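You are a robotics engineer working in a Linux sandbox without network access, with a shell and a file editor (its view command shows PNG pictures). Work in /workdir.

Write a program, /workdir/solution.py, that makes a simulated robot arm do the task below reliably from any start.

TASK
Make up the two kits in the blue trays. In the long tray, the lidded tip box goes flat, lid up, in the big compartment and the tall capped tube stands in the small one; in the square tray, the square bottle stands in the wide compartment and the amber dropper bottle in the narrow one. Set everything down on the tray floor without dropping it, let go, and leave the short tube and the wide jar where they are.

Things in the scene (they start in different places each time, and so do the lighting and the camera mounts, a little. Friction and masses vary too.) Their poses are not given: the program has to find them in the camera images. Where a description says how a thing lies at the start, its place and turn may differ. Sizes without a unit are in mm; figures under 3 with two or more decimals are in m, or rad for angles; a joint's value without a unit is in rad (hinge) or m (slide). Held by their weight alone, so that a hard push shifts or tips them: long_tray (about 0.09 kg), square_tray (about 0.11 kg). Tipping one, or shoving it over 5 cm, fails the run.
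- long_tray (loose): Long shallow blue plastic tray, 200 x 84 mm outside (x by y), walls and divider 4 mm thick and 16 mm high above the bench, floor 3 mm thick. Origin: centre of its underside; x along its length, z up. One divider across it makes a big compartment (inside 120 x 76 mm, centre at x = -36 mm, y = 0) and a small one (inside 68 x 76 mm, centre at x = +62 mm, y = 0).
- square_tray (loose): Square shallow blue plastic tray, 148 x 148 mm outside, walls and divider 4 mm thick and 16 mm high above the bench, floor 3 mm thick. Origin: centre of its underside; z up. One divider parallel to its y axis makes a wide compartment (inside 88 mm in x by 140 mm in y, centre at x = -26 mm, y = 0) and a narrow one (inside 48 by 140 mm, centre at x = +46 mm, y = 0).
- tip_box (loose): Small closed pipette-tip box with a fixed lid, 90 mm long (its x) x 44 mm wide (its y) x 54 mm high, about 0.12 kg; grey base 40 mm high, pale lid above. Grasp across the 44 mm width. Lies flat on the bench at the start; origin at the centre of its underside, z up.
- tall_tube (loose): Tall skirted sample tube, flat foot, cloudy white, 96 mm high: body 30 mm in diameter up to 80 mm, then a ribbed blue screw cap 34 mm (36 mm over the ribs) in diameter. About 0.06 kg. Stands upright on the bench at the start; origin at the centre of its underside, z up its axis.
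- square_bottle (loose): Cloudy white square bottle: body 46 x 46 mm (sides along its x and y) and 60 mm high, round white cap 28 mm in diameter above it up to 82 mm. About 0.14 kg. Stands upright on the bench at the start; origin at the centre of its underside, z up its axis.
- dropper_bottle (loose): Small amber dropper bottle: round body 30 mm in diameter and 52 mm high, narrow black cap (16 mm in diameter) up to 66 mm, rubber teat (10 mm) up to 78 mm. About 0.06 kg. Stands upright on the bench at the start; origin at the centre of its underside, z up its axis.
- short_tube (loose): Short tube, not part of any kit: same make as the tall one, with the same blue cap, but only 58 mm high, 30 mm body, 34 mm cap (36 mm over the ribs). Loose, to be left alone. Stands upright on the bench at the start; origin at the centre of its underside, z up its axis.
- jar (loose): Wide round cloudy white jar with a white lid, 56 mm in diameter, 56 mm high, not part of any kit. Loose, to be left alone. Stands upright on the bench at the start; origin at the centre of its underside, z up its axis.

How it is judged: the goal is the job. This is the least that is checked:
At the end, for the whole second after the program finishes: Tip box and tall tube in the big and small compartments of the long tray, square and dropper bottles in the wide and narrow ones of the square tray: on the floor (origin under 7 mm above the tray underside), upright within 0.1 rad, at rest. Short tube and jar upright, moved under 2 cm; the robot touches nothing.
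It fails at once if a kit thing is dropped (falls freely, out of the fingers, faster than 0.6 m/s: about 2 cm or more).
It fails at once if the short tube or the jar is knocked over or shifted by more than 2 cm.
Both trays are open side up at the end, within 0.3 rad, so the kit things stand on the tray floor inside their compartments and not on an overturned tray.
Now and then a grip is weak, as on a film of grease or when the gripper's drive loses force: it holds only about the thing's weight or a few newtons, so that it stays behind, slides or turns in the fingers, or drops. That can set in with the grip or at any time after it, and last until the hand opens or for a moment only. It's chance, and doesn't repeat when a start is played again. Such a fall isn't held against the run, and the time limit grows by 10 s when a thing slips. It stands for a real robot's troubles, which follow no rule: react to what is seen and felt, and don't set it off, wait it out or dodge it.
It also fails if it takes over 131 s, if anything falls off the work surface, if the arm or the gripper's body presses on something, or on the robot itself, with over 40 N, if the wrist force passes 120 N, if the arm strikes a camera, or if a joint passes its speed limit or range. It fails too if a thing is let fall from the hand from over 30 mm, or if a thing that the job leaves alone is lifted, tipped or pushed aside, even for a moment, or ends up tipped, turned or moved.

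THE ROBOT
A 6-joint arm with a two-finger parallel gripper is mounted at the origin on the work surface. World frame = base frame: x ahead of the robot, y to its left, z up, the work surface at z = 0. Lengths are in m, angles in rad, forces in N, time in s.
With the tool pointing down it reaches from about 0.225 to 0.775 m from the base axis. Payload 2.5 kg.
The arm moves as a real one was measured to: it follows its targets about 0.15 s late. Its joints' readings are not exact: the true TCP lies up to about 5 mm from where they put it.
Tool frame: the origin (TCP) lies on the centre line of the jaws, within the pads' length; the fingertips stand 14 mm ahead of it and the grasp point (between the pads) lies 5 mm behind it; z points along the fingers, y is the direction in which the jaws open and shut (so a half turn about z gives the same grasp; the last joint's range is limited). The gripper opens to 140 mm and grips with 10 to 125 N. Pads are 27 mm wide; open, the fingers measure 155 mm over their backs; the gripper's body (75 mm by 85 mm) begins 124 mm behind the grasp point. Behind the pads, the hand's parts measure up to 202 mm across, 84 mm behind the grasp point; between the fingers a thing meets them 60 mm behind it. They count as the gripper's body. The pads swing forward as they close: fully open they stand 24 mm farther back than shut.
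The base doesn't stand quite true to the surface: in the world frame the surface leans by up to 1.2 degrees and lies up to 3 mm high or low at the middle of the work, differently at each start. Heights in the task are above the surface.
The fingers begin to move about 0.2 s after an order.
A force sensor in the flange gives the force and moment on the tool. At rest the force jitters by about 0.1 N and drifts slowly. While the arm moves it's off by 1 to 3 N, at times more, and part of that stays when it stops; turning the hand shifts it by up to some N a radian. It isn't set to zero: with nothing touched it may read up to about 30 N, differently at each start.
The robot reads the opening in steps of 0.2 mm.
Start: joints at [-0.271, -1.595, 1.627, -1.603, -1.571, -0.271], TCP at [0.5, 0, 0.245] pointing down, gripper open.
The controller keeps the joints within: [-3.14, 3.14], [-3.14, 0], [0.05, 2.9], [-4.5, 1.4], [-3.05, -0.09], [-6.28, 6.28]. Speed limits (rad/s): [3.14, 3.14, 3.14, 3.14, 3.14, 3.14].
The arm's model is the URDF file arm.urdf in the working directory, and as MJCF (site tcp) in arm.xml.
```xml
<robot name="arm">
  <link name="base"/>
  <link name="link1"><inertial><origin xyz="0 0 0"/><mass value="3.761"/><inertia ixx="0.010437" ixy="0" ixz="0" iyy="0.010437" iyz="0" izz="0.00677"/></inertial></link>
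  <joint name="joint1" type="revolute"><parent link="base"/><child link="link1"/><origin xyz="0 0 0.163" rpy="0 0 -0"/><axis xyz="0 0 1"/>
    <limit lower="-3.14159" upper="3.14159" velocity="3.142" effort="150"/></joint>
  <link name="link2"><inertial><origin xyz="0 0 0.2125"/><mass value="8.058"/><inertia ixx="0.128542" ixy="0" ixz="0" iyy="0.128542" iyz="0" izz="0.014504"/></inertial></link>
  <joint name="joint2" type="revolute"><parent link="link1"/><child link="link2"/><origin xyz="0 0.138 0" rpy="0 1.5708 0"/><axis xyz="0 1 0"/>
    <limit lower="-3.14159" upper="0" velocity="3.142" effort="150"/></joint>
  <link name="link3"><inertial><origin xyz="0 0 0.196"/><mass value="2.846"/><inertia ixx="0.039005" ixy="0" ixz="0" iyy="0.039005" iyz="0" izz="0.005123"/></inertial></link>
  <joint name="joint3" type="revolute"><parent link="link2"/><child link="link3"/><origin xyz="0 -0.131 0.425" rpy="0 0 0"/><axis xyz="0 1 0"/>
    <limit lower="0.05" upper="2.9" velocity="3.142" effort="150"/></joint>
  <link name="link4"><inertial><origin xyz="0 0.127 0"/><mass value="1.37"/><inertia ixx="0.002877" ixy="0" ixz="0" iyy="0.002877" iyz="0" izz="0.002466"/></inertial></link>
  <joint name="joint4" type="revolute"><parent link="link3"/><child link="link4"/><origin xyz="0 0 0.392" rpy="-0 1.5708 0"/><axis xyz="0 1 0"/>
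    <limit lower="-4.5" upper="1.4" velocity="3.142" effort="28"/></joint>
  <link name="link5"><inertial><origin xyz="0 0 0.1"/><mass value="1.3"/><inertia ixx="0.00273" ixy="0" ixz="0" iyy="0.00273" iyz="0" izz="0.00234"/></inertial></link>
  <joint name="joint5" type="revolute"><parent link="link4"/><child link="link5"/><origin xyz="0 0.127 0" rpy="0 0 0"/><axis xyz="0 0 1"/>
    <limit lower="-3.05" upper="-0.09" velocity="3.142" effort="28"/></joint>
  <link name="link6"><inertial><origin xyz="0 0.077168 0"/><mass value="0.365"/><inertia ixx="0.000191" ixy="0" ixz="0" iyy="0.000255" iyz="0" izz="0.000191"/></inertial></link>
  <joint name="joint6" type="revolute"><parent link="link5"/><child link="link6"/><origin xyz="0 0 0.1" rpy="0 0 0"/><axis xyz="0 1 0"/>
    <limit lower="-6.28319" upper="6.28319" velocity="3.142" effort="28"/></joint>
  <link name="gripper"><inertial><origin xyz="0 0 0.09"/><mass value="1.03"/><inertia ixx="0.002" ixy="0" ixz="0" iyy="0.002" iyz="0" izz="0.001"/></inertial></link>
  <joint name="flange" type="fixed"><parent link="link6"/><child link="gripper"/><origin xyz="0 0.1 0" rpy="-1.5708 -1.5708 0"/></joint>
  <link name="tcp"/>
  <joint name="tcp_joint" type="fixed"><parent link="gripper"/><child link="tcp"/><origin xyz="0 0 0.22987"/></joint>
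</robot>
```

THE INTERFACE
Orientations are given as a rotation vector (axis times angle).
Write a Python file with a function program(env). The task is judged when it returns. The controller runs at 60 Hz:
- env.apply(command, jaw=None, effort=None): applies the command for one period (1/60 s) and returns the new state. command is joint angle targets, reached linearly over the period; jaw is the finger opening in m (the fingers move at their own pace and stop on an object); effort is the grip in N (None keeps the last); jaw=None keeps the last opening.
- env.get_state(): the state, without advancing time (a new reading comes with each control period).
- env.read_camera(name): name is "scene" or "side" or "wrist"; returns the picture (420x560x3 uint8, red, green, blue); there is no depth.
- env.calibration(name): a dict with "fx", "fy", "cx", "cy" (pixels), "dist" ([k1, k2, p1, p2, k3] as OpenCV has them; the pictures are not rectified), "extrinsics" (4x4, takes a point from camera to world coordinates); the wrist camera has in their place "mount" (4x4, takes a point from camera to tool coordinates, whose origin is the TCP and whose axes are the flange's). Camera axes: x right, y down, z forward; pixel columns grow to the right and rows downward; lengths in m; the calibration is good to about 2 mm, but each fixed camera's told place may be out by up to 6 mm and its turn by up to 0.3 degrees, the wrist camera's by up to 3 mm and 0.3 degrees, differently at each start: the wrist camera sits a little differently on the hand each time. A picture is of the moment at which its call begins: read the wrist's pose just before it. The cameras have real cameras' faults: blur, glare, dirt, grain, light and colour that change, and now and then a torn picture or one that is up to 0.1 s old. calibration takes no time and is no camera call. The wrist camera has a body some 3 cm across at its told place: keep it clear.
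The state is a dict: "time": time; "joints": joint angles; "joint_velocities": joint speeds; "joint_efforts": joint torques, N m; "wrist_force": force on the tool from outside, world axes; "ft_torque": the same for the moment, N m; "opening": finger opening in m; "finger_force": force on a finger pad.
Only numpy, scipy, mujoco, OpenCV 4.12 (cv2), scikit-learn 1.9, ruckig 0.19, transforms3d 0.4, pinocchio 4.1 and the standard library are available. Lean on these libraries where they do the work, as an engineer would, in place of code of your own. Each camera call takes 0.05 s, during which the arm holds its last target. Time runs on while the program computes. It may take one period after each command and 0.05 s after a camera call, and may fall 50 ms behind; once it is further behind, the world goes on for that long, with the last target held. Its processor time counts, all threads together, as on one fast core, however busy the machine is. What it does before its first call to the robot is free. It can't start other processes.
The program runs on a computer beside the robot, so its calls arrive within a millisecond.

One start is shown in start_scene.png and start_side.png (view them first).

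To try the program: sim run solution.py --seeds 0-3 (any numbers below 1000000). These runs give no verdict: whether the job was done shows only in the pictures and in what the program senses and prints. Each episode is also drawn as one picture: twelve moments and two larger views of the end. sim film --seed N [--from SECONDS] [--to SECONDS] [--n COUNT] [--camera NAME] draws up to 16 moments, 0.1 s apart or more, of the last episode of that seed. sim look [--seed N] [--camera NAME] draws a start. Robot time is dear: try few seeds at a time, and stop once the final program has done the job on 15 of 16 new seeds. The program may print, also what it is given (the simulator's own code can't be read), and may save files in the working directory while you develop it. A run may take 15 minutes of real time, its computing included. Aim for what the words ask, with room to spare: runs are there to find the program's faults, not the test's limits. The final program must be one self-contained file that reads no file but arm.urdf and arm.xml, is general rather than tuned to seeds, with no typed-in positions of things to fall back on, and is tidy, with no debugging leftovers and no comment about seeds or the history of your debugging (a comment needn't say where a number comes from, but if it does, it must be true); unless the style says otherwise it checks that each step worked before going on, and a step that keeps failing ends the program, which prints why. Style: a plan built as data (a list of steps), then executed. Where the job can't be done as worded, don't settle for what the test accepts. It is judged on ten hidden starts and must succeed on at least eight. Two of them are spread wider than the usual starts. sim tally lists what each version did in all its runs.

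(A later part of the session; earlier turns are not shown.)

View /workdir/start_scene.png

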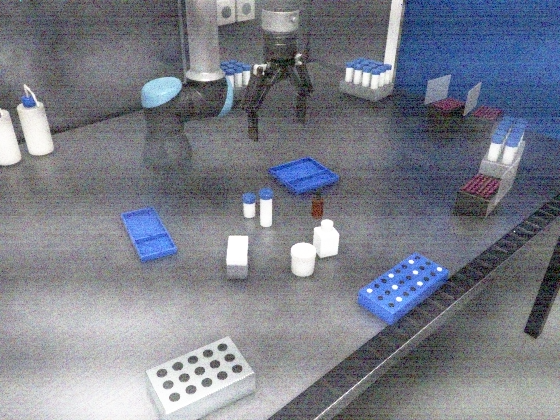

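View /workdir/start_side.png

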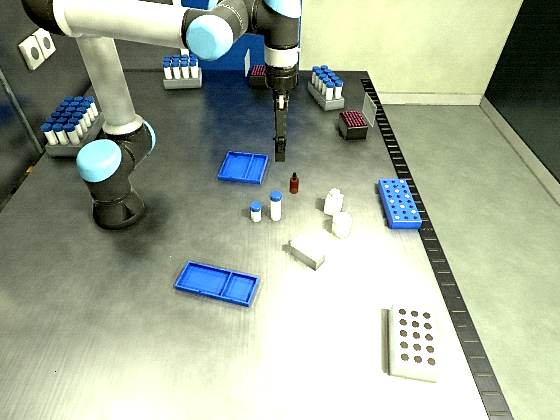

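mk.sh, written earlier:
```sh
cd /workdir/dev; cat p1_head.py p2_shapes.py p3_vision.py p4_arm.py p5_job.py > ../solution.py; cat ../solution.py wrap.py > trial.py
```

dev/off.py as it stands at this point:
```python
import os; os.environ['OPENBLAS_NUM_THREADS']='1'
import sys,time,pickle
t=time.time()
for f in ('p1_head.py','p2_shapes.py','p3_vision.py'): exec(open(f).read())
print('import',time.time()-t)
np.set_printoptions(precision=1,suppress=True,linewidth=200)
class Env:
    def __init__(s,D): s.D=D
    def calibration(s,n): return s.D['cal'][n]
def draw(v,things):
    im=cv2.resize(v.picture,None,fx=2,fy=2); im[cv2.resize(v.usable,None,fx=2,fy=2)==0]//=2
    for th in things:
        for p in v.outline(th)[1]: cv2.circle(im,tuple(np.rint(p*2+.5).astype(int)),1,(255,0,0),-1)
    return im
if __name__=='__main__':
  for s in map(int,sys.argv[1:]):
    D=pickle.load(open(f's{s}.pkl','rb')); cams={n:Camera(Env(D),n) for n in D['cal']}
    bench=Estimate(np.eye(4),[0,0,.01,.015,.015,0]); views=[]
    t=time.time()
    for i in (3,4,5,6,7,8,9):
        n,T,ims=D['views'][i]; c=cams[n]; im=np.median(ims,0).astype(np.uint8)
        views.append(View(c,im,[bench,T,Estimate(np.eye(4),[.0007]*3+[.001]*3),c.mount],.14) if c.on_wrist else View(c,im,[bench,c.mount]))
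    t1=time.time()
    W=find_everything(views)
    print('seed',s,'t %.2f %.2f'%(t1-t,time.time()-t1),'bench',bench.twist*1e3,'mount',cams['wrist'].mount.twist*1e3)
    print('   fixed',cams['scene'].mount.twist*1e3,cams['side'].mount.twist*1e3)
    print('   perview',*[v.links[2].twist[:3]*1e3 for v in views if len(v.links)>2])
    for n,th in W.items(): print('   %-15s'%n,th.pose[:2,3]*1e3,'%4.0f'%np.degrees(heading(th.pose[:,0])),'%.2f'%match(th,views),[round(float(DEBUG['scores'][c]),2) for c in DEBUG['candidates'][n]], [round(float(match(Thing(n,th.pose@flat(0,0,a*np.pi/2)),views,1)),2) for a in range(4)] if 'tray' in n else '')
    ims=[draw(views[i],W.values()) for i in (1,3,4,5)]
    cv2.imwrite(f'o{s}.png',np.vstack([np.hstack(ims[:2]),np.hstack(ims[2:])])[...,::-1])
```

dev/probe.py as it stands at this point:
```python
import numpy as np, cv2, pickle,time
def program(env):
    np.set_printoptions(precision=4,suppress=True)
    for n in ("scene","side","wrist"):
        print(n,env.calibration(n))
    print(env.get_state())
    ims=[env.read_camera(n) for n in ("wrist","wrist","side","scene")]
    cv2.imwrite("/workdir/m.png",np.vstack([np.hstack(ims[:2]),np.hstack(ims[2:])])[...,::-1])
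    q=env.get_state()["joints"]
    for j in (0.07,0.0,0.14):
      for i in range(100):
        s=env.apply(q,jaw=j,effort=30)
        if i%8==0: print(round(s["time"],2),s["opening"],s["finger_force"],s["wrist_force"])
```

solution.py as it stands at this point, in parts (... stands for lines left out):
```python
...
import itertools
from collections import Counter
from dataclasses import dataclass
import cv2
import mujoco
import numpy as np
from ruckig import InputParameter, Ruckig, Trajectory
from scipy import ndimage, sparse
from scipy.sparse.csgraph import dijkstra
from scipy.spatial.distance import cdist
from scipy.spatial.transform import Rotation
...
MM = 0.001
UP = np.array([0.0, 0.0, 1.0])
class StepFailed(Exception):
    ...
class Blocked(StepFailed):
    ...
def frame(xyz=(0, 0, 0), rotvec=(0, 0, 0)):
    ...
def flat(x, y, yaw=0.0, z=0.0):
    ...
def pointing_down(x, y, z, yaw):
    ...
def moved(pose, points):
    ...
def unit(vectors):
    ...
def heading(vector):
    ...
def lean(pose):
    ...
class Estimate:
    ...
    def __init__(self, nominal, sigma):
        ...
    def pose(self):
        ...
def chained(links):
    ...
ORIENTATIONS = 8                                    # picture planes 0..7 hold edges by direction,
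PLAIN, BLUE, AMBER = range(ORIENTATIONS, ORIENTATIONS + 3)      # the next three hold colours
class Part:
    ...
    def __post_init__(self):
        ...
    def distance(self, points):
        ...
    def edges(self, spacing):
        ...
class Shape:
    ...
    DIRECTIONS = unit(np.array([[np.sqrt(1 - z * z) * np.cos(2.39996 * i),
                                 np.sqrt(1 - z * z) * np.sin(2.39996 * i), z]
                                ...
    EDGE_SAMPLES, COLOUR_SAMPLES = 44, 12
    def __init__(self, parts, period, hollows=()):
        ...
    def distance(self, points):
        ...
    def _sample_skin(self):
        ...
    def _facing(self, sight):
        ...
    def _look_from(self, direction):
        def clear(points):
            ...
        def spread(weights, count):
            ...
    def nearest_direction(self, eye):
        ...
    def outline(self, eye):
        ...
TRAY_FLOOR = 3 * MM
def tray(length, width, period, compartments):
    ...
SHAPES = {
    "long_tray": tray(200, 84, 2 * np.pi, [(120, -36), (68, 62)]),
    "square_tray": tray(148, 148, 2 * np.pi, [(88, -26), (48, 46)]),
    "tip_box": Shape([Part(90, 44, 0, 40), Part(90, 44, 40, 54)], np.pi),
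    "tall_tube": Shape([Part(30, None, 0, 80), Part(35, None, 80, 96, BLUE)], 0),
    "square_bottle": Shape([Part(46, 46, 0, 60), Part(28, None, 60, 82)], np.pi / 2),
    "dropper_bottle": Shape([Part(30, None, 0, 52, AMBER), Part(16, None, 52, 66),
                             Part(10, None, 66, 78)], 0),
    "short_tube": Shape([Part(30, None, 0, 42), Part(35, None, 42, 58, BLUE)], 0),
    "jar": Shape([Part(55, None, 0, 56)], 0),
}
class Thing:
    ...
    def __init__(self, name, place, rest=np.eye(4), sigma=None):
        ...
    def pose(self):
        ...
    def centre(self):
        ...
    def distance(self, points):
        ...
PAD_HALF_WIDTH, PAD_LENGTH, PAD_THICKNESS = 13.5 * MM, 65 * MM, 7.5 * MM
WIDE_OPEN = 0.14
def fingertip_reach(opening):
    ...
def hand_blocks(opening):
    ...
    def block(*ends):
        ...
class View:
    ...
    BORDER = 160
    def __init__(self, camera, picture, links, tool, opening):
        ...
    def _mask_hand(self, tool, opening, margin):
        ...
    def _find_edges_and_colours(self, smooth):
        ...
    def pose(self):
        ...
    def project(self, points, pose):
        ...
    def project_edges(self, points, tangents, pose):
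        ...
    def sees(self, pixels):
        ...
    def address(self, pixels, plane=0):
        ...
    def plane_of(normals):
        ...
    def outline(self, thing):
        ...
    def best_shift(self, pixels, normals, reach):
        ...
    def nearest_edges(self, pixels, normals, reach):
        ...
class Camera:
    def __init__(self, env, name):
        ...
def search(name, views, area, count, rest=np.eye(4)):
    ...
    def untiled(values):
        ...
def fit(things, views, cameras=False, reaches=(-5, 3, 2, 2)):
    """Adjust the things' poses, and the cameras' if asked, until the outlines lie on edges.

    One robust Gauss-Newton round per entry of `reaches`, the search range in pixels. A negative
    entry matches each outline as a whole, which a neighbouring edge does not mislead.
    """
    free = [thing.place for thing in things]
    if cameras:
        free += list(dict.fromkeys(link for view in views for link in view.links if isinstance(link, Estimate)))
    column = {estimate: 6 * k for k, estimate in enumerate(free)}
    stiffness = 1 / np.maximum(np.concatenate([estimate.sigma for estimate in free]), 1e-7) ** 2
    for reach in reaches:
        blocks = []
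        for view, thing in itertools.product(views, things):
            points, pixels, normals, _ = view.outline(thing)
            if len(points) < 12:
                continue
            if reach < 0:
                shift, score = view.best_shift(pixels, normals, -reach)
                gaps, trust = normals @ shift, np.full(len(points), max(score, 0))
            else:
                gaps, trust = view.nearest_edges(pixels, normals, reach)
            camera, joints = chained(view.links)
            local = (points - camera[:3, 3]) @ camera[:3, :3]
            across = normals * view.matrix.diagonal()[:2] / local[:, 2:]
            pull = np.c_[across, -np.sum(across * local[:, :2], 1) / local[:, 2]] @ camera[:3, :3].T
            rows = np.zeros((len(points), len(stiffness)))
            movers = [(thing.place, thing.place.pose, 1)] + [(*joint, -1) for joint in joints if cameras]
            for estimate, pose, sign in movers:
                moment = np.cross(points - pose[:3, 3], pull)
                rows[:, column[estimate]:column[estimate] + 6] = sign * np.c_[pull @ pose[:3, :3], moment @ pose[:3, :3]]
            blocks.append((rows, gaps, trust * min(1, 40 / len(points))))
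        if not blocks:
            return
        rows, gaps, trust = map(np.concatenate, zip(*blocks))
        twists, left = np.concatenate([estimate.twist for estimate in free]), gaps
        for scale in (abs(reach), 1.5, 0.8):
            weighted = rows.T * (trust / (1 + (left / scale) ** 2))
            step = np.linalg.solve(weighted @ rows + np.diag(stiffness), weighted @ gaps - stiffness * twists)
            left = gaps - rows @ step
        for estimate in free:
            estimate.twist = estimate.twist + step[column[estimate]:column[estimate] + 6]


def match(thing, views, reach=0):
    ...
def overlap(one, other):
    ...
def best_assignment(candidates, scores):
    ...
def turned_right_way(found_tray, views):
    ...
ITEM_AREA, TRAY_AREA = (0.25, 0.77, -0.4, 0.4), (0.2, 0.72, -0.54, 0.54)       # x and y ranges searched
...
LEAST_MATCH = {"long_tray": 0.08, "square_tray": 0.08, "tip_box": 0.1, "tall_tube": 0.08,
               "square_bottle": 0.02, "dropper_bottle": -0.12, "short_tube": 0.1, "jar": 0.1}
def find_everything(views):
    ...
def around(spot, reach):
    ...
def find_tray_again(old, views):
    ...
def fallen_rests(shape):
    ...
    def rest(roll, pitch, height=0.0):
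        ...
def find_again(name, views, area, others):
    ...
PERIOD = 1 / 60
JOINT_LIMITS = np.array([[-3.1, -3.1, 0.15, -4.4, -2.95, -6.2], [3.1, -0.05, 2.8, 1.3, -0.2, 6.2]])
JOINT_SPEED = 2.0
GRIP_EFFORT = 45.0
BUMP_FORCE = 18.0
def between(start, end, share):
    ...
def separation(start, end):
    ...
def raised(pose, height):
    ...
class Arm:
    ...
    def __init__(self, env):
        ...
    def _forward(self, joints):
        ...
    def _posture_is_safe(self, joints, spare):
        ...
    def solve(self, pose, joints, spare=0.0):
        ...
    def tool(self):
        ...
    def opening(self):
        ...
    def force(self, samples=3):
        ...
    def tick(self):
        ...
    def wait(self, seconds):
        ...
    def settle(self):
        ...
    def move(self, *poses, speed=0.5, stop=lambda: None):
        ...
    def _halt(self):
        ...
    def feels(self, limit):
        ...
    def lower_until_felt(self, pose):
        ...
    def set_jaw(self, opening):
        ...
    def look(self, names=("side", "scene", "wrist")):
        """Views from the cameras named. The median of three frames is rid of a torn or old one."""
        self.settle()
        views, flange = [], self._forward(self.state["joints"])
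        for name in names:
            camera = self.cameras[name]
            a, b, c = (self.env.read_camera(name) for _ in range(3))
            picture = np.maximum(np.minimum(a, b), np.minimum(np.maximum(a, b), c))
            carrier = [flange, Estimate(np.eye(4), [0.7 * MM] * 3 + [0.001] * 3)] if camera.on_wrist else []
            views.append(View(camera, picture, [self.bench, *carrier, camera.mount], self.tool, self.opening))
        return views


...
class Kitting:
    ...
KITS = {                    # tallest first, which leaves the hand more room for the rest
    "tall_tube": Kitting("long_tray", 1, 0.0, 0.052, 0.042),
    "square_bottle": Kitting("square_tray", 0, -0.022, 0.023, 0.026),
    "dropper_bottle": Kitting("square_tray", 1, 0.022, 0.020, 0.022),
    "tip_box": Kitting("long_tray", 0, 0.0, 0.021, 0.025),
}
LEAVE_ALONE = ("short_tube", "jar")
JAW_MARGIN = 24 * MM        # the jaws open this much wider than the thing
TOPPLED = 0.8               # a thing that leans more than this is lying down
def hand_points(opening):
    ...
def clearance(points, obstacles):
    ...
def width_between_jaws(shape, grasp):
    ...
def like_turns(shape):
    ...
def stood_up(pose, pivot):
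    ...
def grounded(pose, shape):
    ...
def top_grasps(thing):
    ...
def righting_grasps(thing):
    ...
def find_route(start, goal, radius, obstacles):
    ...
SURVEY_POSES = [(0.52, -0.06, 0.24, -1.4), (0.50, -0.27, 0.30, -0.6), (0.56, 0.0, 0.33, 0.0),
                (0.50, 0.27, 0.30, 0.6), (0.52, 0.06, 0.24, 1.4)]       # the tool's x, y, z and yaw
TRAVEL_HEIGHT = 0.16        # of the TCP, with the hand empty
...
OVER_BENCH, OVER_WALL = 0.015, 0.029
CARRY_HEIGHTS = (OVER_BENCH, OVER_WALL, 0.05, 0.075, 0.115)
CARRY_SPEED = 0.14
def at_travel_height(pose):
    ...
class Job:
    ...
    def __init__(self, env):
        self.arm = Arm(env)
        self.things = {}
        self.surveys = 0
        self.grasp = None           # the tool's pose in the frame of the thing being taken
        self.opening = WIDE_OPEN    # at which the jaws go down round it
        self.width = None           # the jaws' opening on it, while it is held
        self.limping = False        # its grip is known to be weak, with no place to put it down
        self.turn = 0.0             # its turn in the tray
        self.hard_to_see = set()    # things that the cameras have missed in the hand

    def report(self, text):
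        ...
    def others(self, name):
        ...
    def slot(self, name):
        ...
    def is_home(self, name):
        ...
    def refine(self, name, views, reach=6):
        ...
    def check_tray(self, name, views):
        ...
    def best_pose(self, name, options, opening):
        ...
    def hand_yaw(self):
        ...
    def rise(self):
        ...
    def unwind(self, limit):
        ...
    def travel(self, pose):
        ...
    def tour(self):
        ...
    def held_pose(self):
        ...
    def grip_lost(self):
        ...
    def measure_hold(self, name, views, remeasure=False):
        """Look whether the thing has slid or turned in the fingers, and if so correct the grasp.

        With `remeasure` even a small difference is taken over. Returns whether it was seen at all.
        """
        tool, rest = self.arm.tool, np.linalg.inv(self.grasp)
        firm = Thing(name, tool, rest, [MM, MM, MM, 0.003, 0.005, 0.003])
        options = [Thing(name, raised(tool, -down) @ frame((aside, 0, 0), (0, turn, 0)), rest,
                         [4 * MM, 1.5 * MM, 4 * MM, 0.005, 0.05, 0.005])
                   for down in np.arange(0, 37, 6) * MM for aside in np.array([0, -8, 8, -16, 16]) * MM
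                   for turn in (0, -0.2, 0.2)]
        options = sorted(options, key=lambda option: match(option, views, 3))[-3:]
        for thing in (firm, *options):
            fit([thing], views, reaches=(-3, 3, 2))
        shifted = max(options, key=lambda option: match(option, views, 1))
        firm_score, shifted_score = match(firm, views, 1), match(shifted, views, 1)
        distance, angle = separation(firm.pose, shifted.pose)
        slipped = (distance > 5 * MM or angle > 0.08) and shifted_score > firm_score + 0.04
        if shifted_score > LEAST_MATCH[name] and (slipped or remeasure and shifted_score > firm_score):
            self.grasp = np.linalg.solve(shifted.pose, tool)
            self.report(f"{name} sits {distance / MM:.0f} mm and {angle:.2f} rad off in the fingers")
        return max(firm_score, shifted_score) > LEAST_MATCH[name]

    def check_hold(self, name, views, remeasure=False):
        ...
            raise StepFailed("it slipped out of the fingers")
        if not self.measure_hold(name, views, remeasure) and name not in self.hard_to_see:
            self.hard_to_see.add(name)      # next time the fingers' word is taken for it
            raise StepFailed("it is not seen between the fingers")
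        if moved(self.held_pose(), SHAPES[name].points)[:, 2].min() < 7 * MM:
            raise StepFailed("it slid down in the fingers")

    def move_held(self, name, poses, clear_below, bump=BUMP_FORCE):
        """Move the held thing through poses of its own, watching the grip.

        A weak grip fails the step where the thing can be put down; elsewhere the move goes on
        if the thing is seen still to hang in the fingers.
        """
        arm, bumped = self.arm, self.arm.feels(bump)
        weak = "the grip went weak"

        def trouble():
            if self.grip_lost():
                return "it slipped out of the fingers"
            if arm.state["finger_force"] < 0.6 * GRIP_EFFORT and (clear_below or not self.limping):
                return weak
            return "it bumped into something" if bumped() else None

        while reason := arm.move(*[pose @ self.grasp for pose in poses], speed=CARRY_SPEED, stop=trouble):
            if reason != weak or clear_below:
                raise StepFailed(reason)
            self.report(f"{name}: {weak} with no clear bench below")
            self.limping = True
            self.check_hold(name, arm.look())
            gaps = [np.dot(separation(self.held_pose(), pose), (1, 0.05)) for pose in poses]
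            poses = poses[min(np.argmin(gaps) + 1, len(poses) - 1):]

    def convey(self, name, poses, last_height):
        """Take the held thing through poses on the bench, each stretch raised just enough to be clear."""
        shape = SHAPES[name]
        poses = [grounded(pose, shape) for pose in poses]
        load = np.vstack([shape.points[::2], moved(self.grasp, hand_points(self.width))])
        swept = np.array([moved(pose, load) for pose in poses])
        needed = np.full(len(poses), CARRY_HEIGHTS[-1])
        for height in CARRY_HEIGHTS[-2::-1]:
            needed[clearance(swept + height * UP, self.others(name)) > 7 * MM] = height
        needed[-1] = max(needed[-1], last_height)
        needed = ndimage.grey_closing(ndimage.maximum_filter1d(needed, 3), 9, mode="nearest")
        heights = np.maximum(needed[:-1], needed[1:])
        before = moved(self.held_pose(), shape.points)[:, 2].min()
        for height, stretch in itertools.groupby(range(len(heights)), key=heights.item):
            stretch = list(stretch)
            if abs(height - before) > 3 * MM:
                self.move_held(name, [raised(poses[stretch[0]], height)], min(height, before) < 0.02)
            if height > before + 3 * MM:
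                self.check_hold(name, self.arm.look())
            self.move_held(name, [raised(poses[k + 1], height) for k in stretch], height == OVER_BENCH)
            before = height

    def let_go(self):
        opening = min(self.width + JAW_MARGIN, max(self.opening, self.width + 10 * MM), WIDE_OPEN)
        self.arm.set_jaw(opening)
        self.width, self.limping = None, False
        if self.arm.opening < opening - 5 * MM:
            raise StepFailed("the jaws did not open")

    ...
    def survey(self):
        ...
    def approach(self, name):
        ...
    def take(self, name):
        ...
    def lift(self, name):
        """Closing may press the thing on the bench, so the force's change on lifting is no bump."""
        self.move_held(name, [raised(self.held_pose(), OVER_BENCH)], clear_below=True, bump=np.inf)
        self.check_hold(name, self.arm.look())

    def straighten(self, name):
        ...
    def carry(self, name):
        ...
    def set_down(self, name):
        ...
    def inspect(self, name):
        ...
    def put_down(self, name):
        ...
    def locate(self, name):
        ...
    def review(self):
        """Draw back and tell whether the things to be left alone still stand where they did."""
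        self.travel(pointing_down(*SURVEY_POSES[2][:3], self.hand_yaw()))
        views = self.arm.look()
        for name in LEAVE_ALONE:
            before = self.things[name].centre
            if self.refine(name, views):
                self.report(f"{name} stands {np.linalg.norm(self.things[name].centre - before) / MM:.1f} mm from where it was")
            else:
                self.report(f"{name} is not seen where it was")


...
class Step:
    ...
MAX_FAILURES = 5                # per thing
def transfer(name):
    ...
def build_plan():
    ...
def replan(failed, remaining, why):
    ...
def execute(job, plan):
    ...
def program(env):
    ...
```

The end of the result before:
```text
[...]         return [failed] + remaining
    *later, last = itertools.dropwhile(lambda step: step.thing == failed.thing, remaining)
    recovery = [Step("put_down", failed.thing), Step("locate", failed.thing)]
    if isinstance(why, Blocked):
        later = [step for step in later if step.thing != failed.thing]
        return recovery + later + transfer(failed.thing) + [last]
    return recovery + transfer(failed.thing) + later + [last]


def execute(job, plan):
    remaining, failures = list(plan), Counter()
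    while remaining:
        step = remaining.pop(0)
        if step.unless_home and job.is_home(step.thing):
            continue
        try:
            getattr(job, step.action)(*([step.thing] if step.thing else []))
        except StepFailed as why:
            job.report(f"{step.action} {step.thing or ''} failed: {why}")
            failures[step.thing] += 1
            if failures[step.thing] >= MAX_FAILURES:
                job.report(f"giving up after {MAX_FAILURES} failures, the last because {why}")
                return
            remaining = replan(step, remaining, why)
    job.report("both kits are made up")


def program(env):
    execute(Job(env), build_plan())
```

```bash
cd /workdir/dev; python - <<'E'
s=open('p5_job.py').read()
a=s.index('    def move_held');b=s.index('    def convey')
s=s[:a]+'''    def move_held(self, name, poses, clear_below, bump=BUMP_FORCE):
        """Move the held thing through poses of its own, watching the grip.

        A weak grip fails the step where the thing can be put down. Any other change in the grip
        calls for a look, and the move goes on if the thing still hangs in the fingers.
        """
        arm, bumped = self.arm, self.arm.feels(bump)
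        changed = "the grip changed"

        def trouble():
            squeeze = arm.state["finger_force"]
            if self.grip_lost():
                return "it slipped out of the fingers"
            if clear_below and squeeze < 0.6 * GRIP_EFFORT:
                return "the grip went weak"
            if self.squeeze is not None and abs(squeeze - self.squeeze) > 4.0:
                return changed
            return "it bumped into something" if bumped() else None

        for _ in range(5):
            reason = arm.move(*[pose @ self.grasp for pose in poses], speed=CARRY_SPEED, stop=trouble)
            if reason is None:
                return
            if reason != changed:
                raise StepFailed(reason)
            self.report(f"the grip on {name} went from {self.squeeze:.0f} to {arm.state['finger_force']:.0f} N")
            if clear_below and arm.state["finger_force"] < 0.6 * GRIP_EFFORT:
                raise StepFailed("the grip went weak")
            self.check_hold(name, arm.look())
            gaps = [np.dot(separation(self.held_pose(), pose), (1, 0.05)) for pose in poses]
            poses = poses[min(np.argmin(gaps) + 1, len(poses) - 1):]
        raise StepFailed("the grip keeps changing")

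'''+s[b:]
s=s.replace('''            if clear_below and squeeze < 0.6 * GRIP_EFFORT:
                return "the grip went weak"
            if self.squeeze is not None and abs(squeeze - self.squeeze) > 4.0:
                return changed
''','''            if too_weak() or self.squeeze is not None and abs(arm.state["finger_force"] - self.squeeze) > 4.0:
                return changed
''').replace('''        def trouble():
            squeeze = arm.state["finger_force"]
''','''        def too_weak():
            return clear_below and arm.state["finger_force"] < 0.6 * GRIP_EFFORT

        def trouble():
''').replace('''            self.report(f"the grip on {name} went from {self.squeeze:.0f} to {arm.state['finger_force']:.0f} N")
            if clear_below and arm.state["finger_force"] < 0.6 * GRIP_EFFORT:
''','''            self.report(f"the grip on {name} changed and is now {arm.state['finger_force']:.0f} N")
            if too_weak():
''')
s=s.replace("        self.limping = False        # its grip is known to be weak, with no place to put it down\n","        self.squeeze = None         # the finger force when it was last looked at in the hand\n")
s=s.replace("self.width, self.limping = None, False","self.width = self.squeeze = None")
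s=s.replace('''        tool, rest = self.arm.tool, np.linalg.inv(self.grasp)
''','''        tool, rest = self.arm.tool, np.linalg.inv(self.grasp)
        self.squeeze = self.arm.state["finger_force"]
''')
s=s.replace('''            if self.refine(name, views):
                self.report(f"{name} stands {np.linalg.norm(self.things[name].centre - before) / MM:.1f} mm from where it was")
''','''            if self.refine(name, views):
                shift = np.linalg.norm(self.things[name].centre - before)
                self.report(f"{name} is seen {shift / MM:.1f} mm from where it was")
''')
s=s.replace('''        """Closing may press the thing on the bench, so the force's change on lifting is no bump."""''','''        """Lift it clear. Closing may have pressed it on the bench, so a change in force is no bump."""''')
open('p5_job.py','w').write(s)
s=open('p3_vision.py').read()
s=s.replace('''                rows[:, column[estimate]:column[estimate] + 6] = sign * np.c_[pull @ pose[:3, :3], moment @ pose[:3, :3]]''','''                first = column[estimate]
                rows[:, first:first + 6] = sign * np.c_[pull @ pose[:3, :3], moment @ pose[:3, :3]]''')
open('p3_vision.py','w').write(s)
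s=open('p4_arm.py').read()
s=s.replace("The median of three frames is rid of a torn or old one.","Taking the median of three frames outvotes a torn or old one.")
open('p4_arm.py','w').write(s)
E
sh mk.sh; awk 'length>120{print FILENAME": "FNR}' ../solution.py; cd ..; sim run solution.py --seeds 100-103
```

```text
seed 100: ran (97.61 s, 4.58 s of it while the program computed)
  peaks (forces smoothed over 0.04 s; joint_speed as a share of its limit): {'wrist_N': 12.2, 'joint_speed': 0.63}
  printed:
      27.2 s  tall_tube stands in its compartment
      45.2 s  square_bottle stands in its compartment
      52.8 s  the grip on dropper_bottle changed and is now 8 N
      52.8 s  lift dropper_bottle failed: the grip went weak
      59.1 s  found dropper_bottle at [0.504 0.089], leaning 0.00 rad
      75.8 s  dropper_bottle stands in its compartment
      77.1 s  square_bottle stands in its compartment
      92.8 s  tip_box stands in its compartment
      94.1 s  tall_tube stands in its compartment
      95.9 s  short_tube is seen 1.6 mm from where it was
      95.9 s  jar is seen 1.1 mm from where it was
      95.9 s  both kits are made up
seed 101: ran (77.59 s, 3.73 s of it while the program computed)
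  peaks (forces smoothed over 0.04 s; joint_speed as a share of its limit): {'wrist_N': 10.5, 'joint_speed': 0.63}
  printed:
      25.3 s  tall_tube stands in its compartment
      41.2 s  square_bottle stands in its compartment
      56.2 s  dropper_bottle stands in its compartment
      57.5 s  square_bottle stands in its compartment
      72.6 s  tip_box stands in its compartment
      74.0 s  tall_tube stands in its compartment
      75.8 s  short_tube is seen 0.1 mm from where it was
      75.8 s  jar is seen 0.1 mm from where it was
      75.8 s  both kits are made up
seed 102: ran (92.59 s, 4.34 s of it while the program computed)
  peaks (forces smoothed over 0.04 s; joint_speed as a share of its limit): {'wrist_N': 11.1, 'joint_speed': 0.63}
  printed:
      27.0 s  tall_tube stands in its compartment
      32.5 s  the grip on square_bottle changed and is now 3 N
      32.5 s  lift square_bottle failed: the grip went weak
      40.1 s  found square_bottle at [ 0.54  -0.028], leaning 0.00 rad
      55.7 s  square_bottle stands in its compartment
      70.3 s  dropper_bottle stands in its compartment
      71.6 s  square_bottle stands in its compartment
      87.5 s  tip_box stands in its compartment
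      88.8 s  tall_tube stands in its compartment
      90.8 s  short_tube is seen 0.0 mm from where it was
      90.8 s  jar is seen 0.2 mm from where it was
      90.8 s  both kits are made up
seed 103: ran (85.37 s, 3.88 s of it while the program computed)
  peaks (forces smoothed over 0.04 s; joint_speed as a share of its limit): {'wrist_N': 11.81, 'joint_speed': 0.63}
  printed:
      15.2 s  the grip on tall_tube changed and is now 46 N
      25.9 s  tall_tube stands in its compartment
      42.8 s  square_bottle stands in its compartment
      61.8 s  dropper_bottle stands in its compartment
      63.2 s  square_bottle stands in its compartment
      80.3 s  tip_box stands in its compartment
      81.7 s  tall_tube stands in its compartment
      83.6 s  short_tube is seen 0.6 mm from where it was
      83.6 s  jar is seen 1.0 mm from where it was
      83.6 s  both kits are made up
seed 100 drawn, picture: /workdir/pics/film_38_100.png
seed 101 drawn, picture: /workdir/pics/film_38_101.png
seed 102 drawn, picture: /workdir/pics/film_38_102.png
seed 103 drawn, picture: /workdir/pics/film_38_103.png
4 run
```

```bash
cd /workdir; cat > dev/ends.py <<'E'
import sys,glob,cv2,numpy as np,os
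ims=[]
for s in sys.argv[1:]:
    im=cv2.imread(max(glob.glob(f'/workdir/pics/film_*_{s}.png'),key=os.path.getmtime))[675:]
    im=np.hstack([cv2.resize(im[:,:600],(480,360)),cv2.resize(im[120:390,720:1080],(480,360),interpolation=cv2.INTER_CUBIC)]);cv2.putText(im,s,(10,50),0,1,(0,255,255),2);ims.append(im)
cv2.imwrite('/workdir/m.png',np.vstack([np.hstack(ims[i:i+2]) for i in range(0,len(ims),2)]))
E
sim run solution.py --seeds 104-107; python dev/ends.py 100 101 102 103 104 105 106 107
```

View /workdir/m.png

```text
seed 104: ran (101.3 s, 5.38 s of it while the program computed)
  peaks (forces smoothed over 0.04 s; joint_speed as a share of its limit): {'wrist_N': 11.71, 'joint_speed': 0.63}
  printed:
      24.9 s  tall_tube stands in its compartment
      31.7 s  the grip on square_bottle changed and is now 17 N
      31.7 s  carry square_bottle failed: the grip went weak
      38.3 s  found square_bottle at [ 0.674 -0.131], leaning 0.00 rad
      43.2 s  the grip on square_bottle changed and is now 18 N
      43.2 s  lift square_bottle failed: the grip went weak
      48.7 s  found square_bottle at [ 0.674 -0.131], leaning 0.00 rad
      63.9 s  square_bottle stands in its compartment
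      79.1 s  dropper_bottle stands in its compartment
      80.4 s  square_bottle stands in its compartment
      96.6 s  tip_box stands in its compartment
      97.9 s  tall_tube stands in its compartment
      99.5 s  short_tube is seen 0.7 mm from where it was
      99.5 s  jar is seen 1.0 mm from where it was
      99.5 s  both kits are made up
seed 105: ran (84.17 s, 3.87 s of it while the program computed)
  peaks (forces smoothed over 0.04 s; joint_speed as a share of its limit): {'wrist_N': 10.32, 'joint_speed': 0.63}
  printed:
      26.6 s  tall_tube stands in its compartment
      43.3 s  square_bottle stands in its compartment
      60.8 s  dropper_bottle stands in its compartment
      62.1 s  square_bottle stands in its compartment
      79.0 s  tip_box stands in its compartment
      80.4 s  tall_tube stands in its compartment
      82.4 s  short_tube is seen 0.4 mm from where it was
      82.4 s  jar is seen 0.7 mm from where it was
      82.4 s  both kits are made up
seed 106: ran (99.38 s, 5.35 s of it while the program computed)
  peaks (forces smoothed over 0.04 s; joint_speed as a share of its limit): {'wrist_N': 11.45, 'joint_speed': 0.63}
  printed:
      14.5 s  the grip on tall_tube changed and is now 22 N
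      14.5 s  carry tall_tube failed: the grip went weak
      20.8 s  found tall_tube at [ 0.652 -0.059], leaning 0.00 rad
      36.2 s  tall_tube stands in its compartment
      41.0 s  the grip on square_bottle changed and is now 13 N
      41.0 s  lift square_bottle failed: the grip went weak
      46.5 s  found square_bottle at [0.604 0.005], leaning 0.00 rad
      62.0 s  square_bottle stands in its compartment
      78.2 s  dropper_bottle stands in its compartment
      79.5 s  square_bottle stands in its compartment
      94.4 s  tip_box stands in its compartment
      95.8 s  tall_tube stands in its compartment
      97.6 s  short_tube is seen 0.3 mm from where it was
      97.6 s  jar is seen 0.5 mm from where it was
      97.6 s  both kits are made up
seed 107: ran (97.56 s, 5.19 s of it while the program computed)
  peaks (forces smoothed over 0.04 s; joint_speed as a share of its limit): {'wrist_N': 14.09, 'joint_speed': 0.63}
  printed:
      22.7 s  tall_tube stands in its compartment
      28.1 s  the grip on square_bottle changed and is now 52 N
      28.1 s  lift square_bottle failed: it slid down in the fingers
      33.8 s  found square_bottle at [ 0.557 -0.077], leaning 0.00 rad
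      48.7 s  square_bottle stands in its compartment
      64.4 s  dropper_bottle stands in its compartment
      65.7 s  square_bottle stands in its compartment
      71.0 s  the grip on tip_box changed and is now 7 N
      71.0 s  lift tip_box failed: the grip went weak
      76.5 s  found tip_box at [0.5   0.123], leaning 0.00 rad
      92.5 s  tip_box stands in its compartment
      93.9 s  tall_tube stands in its compartment
      95.8 s  short_tube is seen 1.0 mm from where it was
      95.8 s  jar is seen 0.7 mm from where it was
      95.8 s  both kits are made up
seed 104 drawn, picture: /workdir/pics/film_42_104.png
seed 105 drawn, picture: /workdir/pics/film_42_105.png
seed 106 drawn, picture: /workdir/pics/film_42_106.png
seed 107 drawn, picture: /workdir/pics/film_42_107.png
4 run
```

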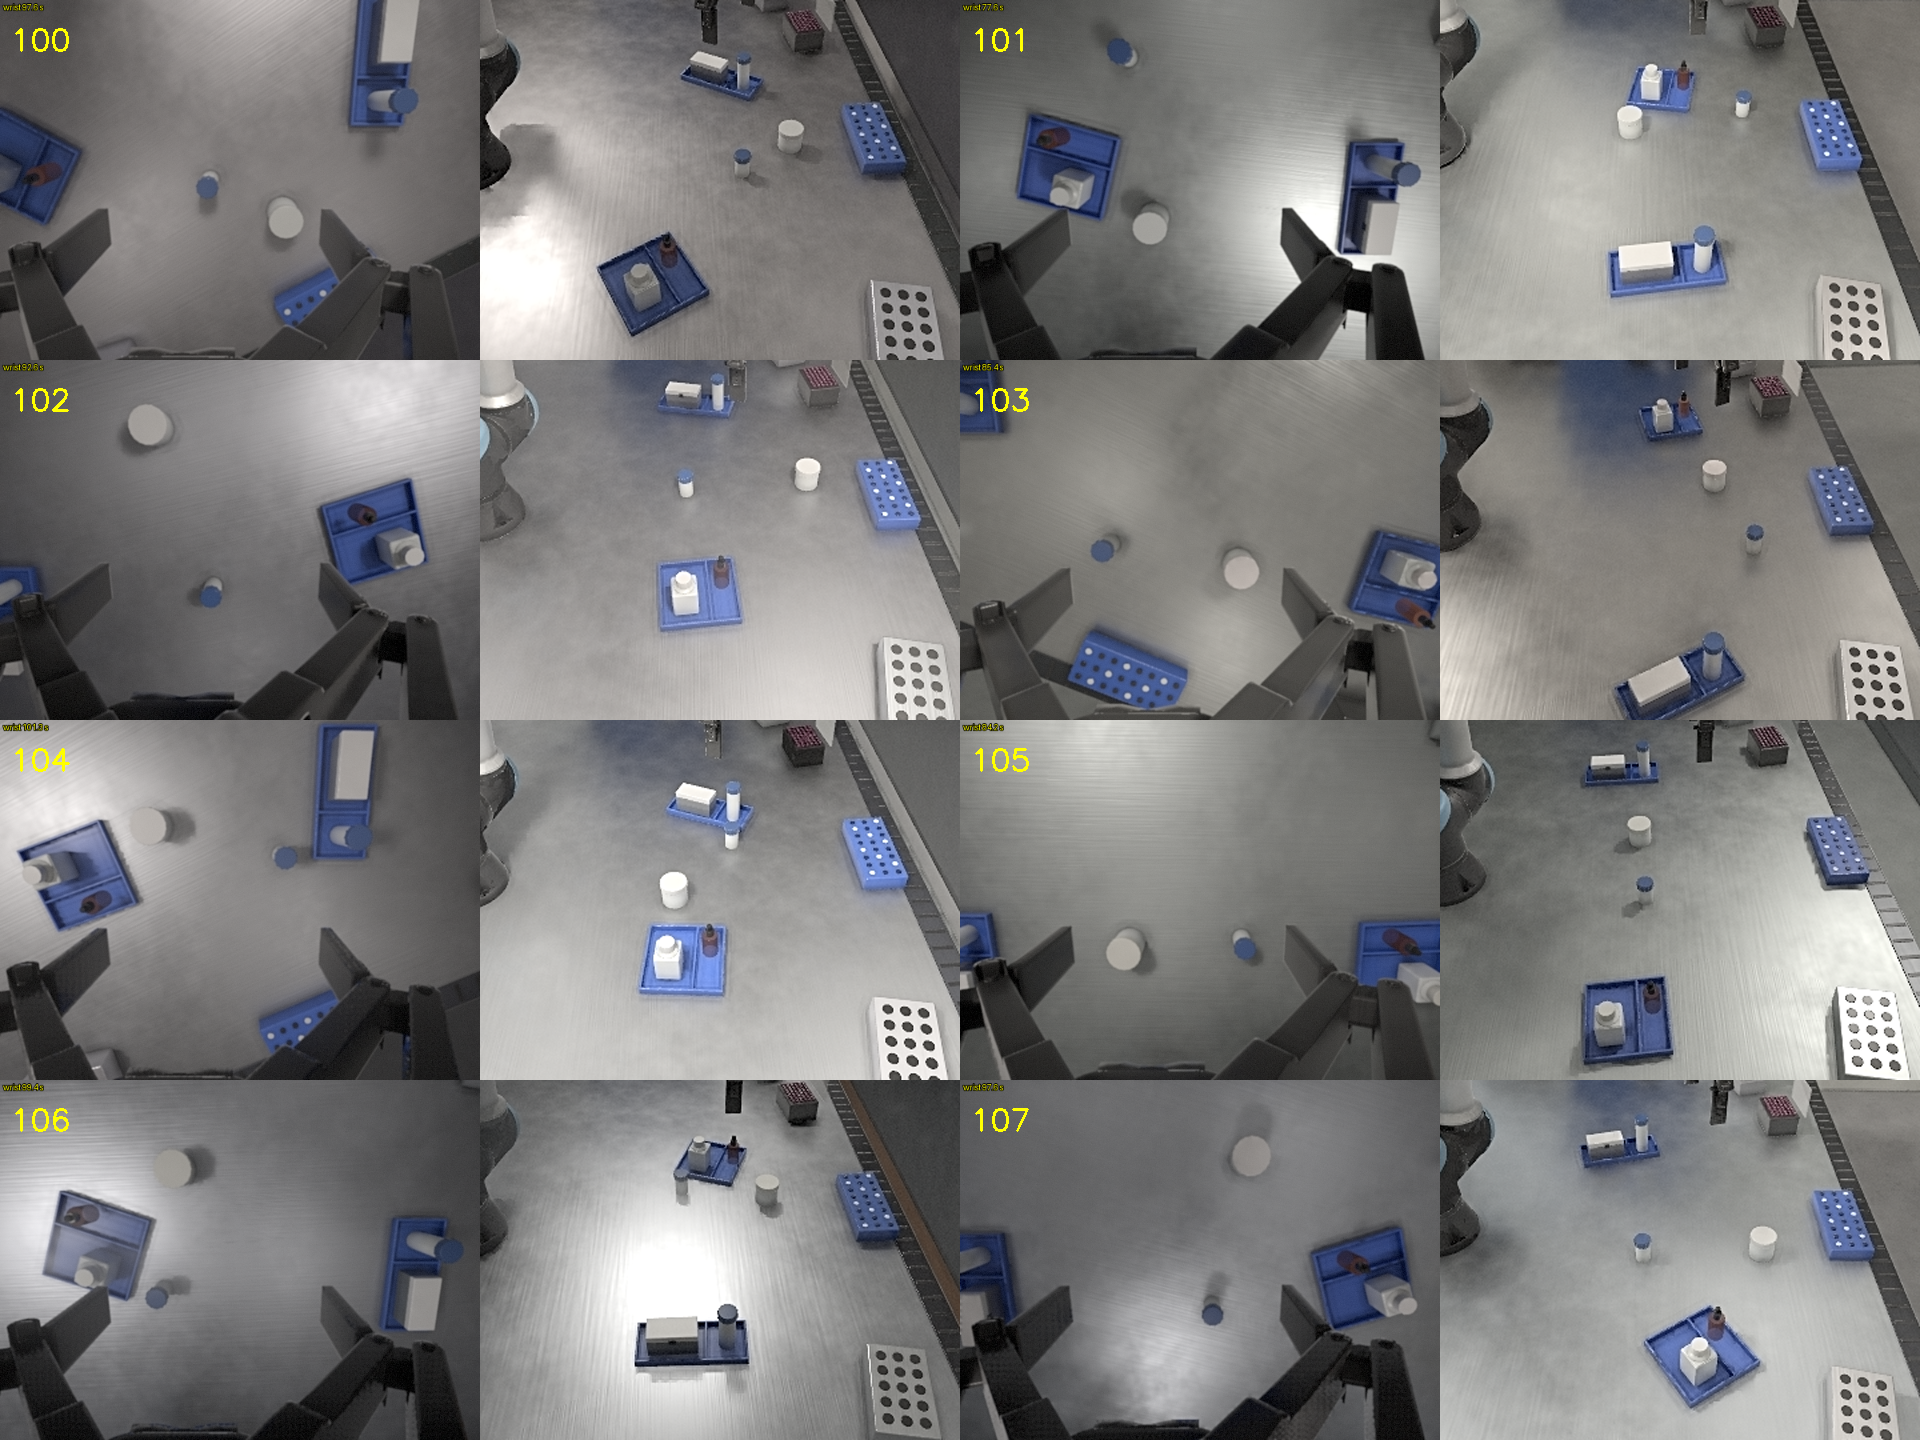

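```bash
cd /workdir; sim run solution.py --seeds 108-115 | grep -v -e "stands in" -e drawn; python dev/ends.py 108 109 110 111 112 113 114 115
```

View /workdir/m.png

```text
seed 108: ran (83.14 s, 3.76 s of it while the program computed)
  peaks (forces smoothed over 0.04 s; joint_speed as a share of its limit): {'wrist_N': 13.15, 'joint_speed': 0.63}
  printed:
      81.4 s  short_tube is seen 1.4 mm from where it was
      81.4 s  jar is seen 1.0 mm from where it was
      81.4 s  both kits are made up
seed 109: ran (78.3 s, 3.63 s of it while the program computed)
  peaks (forces smoothed over 0.04 s; joint_speed as a share of its limit): {'wrist_N': 13.16, 'joint_speed': 0.63}
  printed:
      76.5 s  short_tube is seen 0.3 mm from where it was
      76.5 s  jar is seen 0.6 mm from where it was
      76.5 s  both kits are made up
seed 110: ran (79.19 s, 3.81 s of it while the program computed)
  peaks (forces smoothed over 0.04 s; joint_speed as a share of its limit): {'wrist_N': 12.94, 'joint_speed': 0.63}
  printed:
      77.4 s  short_tube is seen 0.5 mm from where it was
      77.4 s  jar is seen 0.5 mm from where it was
      77.4 s  both kits are made up
seed 111: ran (83.03 s, 3.72 s of it while the program computed)
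  peaks (forces smoothed over 0.04 s; joint_speed as a share of its limit): {'wrist_N': 11.97, 'joint_speed': 0.63}
  printed:
      81.3 s  short_tube is seen 1.2 mm from where it was
      81.3 s  jar is seen 1.0 mm from where it was
      81.3 s  both kits are made up
seed 112: ran (79.48 s, 3.79 s of it while the program computed)
  peaks (forces smoothed over 0.04 s; joint_speed as a share of its limit): {'wrist_N': 12.87, 'joint_speed': 0.63}
  printed:
      77.7 s  short_tube is seen 0.2 mm from where it was
      77.7 s  jar is seen 0.5 mm from where it was
      77.7 s  both kits are made up
seed 113: ran (76.76 s, 3.66 s of it while the program computed)
  peaks (forces smoothed over 0.04 s; joint_speed as a share of its limit): {'wrist_N': 9.78, 'joint_speed': 0.63}
  printed:
      75.0 s  short_tube is seen 0.4 mm from where it was
      75.0 s  jar is seen 0.3 mm from where it was
      75.0 s  both kits are made up
seed 114: ran (81.37 s, 3.87 s of it while the program computed)
  peaks (forces smoothed over 0.04 s; joint_speed as a share of its limit): {'wrist_N': 11.51, 'joint_speed': 0.63}
  printed:
      79.6 s  short_tube is seen 0.3 mm from where it was
      79.6 s  jar is seen 0.4 mm from where it was
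      79.6 s  both kits are made up
seed 115: ran (78.16 s, 3.84 s of it while the program computed)
  peaks (forces smoothed over 0.04 s; joint_speed as a share of its limit): {'wrist_N': 9.27, 'joint_speed': 0.63}
  printed:
      76.4 s  short_tube is seen 0.3 mm from where it was
      76.4 s  jar is seen 0.6 mm from where it was
      76.4 s  both kits are made up
8 run
```

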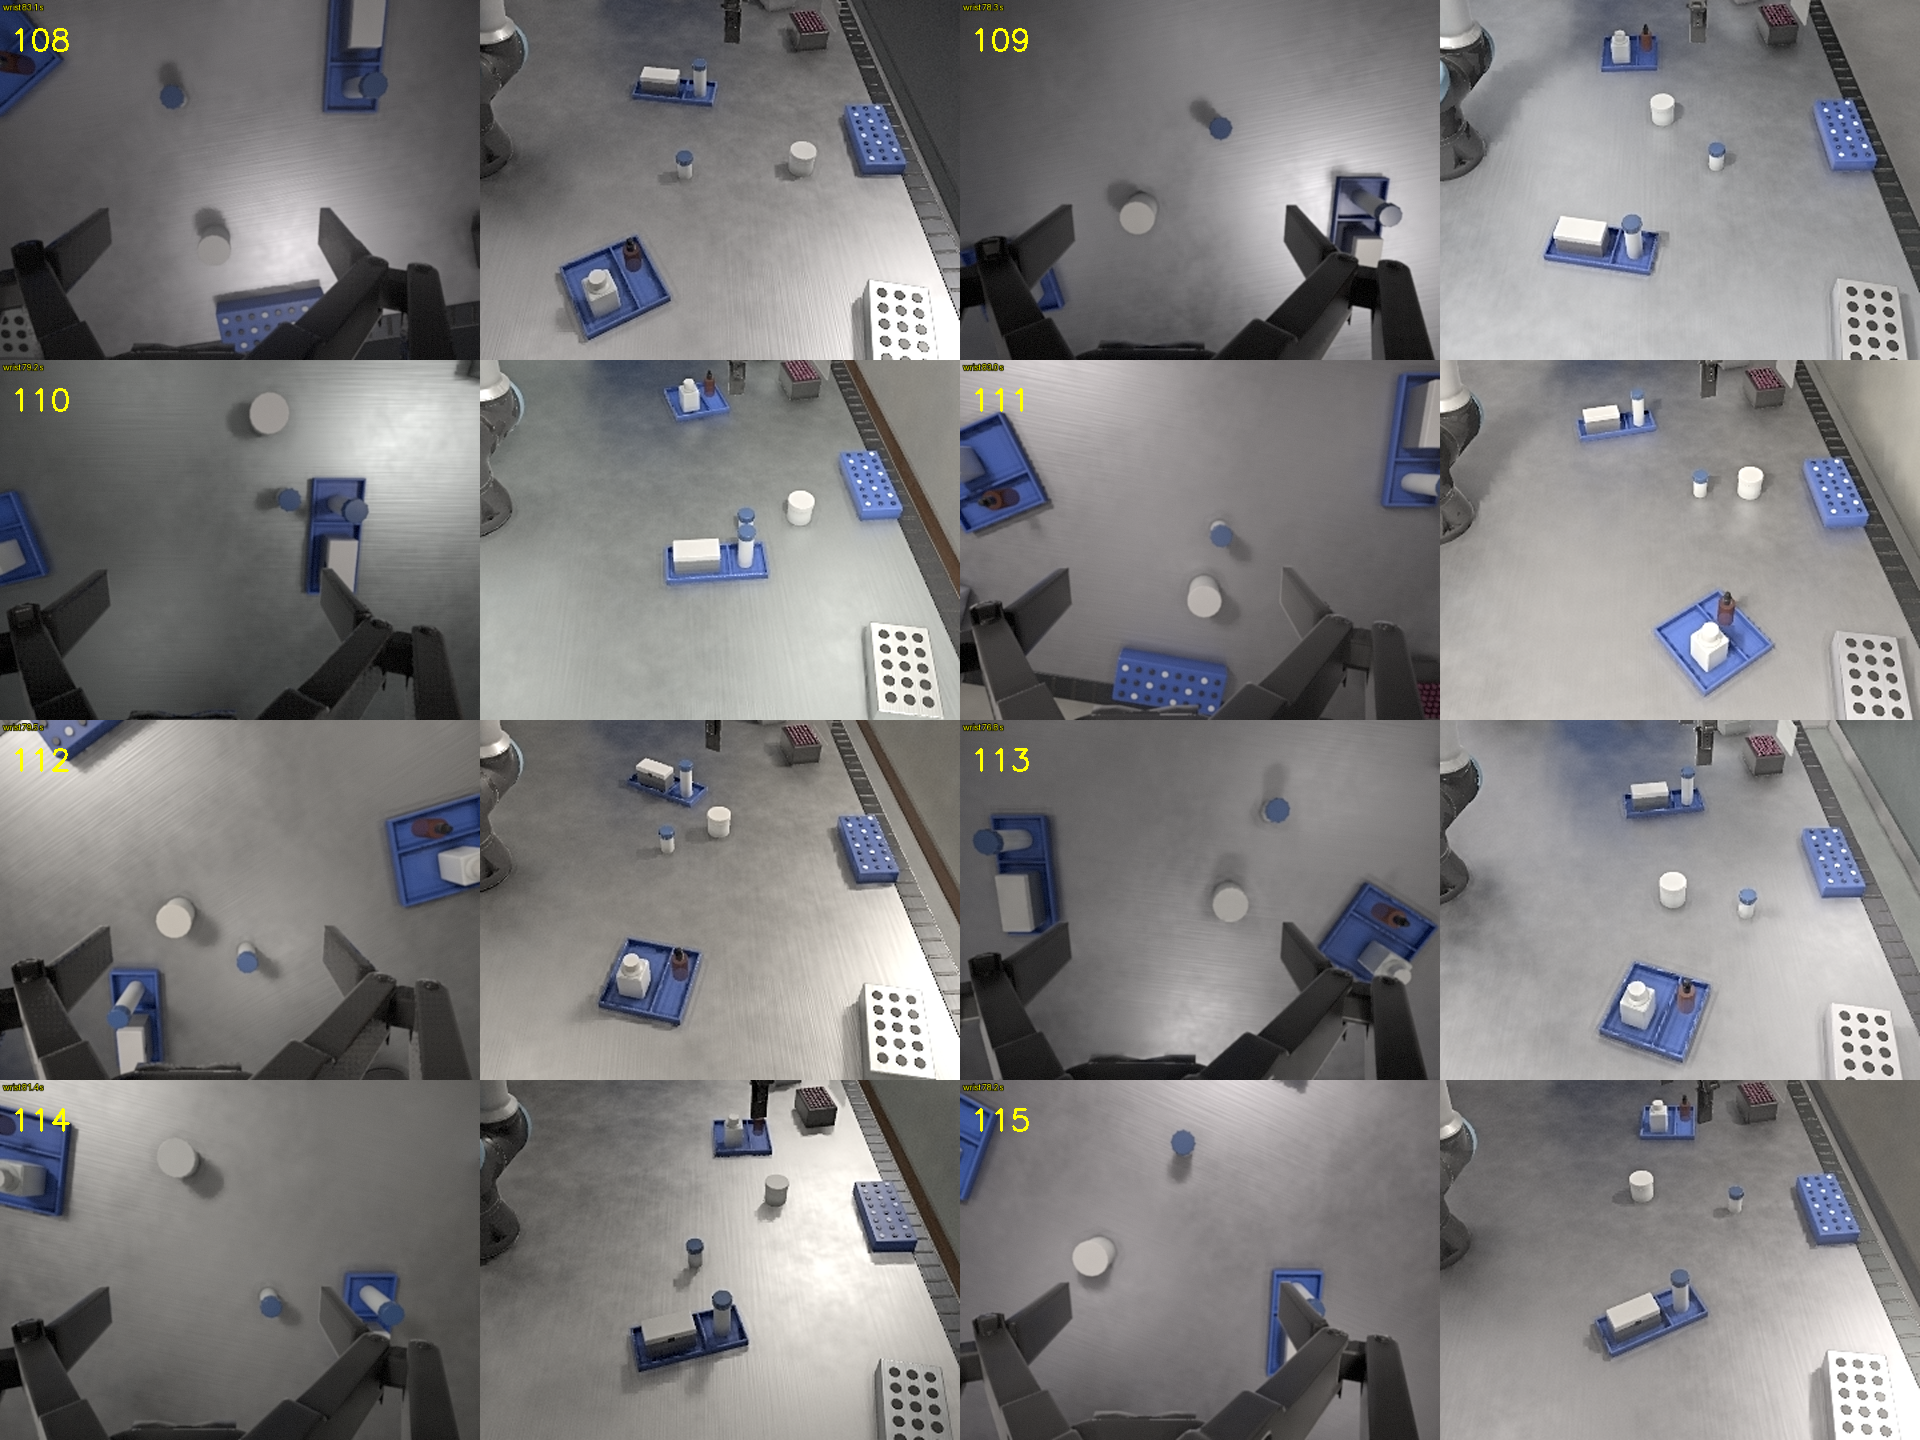

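```bash
cd /workdir; grep -n -i -E "debug|seed|pickle|imwrite|open\(|TODO" solution.py; python -c "import ast;ast.parse(open('solution.py').read());print('ok')"; tail -4 solution.py; sim tally solution.py; rm -f m.png p.png dev/*.pkl dev/*.png; ls
```

```text
ok


def program(env):
    execute(Job(env), build_plan())
versions 1-1: 1 runs
version 2, dev/collect.py: 10 runs, on seeds 0-9; peak wrist force 2 N, highest fall 0 mm, largest shift of a thing to be left alone 0 mm
version 3, dev/trial.py: 2 runs, on seeds 0-1; peak wrist force 15 N, highest fall 0 mm, largest shift of a thing to be left alone 0 mm
version 4, dev/trial.py: 8 runs, on seeds 2-9; peak wrist force 15 N, highest fall 0 mm, largest shift of a thing to be left alone 0 mm
version 5, dev/trial.py: 1 runs, on seeds 7; peak wrist force 10 N, highest fall 0 mm, largest shift of a thing to be left alone 0 mm
version 6, dev/trial2.py: 2 runs, on seeds 10-11; peak wrist force 37 N, highest fall 0 mm, largest shift of a thing to be left alone 0 mm
version 7, dev/trial2.py: 2 runs, on seeds 11-12; peak wrist force 20 N, highest fall 1 mm, largest shift of a thing to be left alone 0 mm
version 8, dev/trial3.py: 2 runs, on seeds 13-14; peak wrist force 20 N, highest fall 8 mm, largest shift of a thing to be left alone 0 mm
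version 9, dev/trial2.py: 1 runs, on seeds 11; peak wrist force 10 N, highest fall 0 mm, largest shift of a thing to be left alone 0 mm
version 10, dev/trial3.py: 2 runs, on seeds 13-14; peak wrist force 5 N, highest fall 14 mm, largest shift of a thing to be left alone 0 mm
version 11, dev/trial2.py: 1 runs, on seeds 11; peak wrist force 98 N, highest fall 2 mm, largest shift of a thing to be left alone 0 mm
version 12, dev/trial3.py: 2 runs, on seeds 13-14; peak wrist force 20 N, highest fall 5 mm, largest shift of a thing to be left alone 0 mm
version 13, solution.py as it stands: 16 runs, on seeds 100-115; peak wrist force 14 N, highest fall 0 mm, largest shift of a thing to be left alone 0 mm
arm.urdf
arm.xml
dev
pics
solution.py
start_scene.png
start_side.png
```

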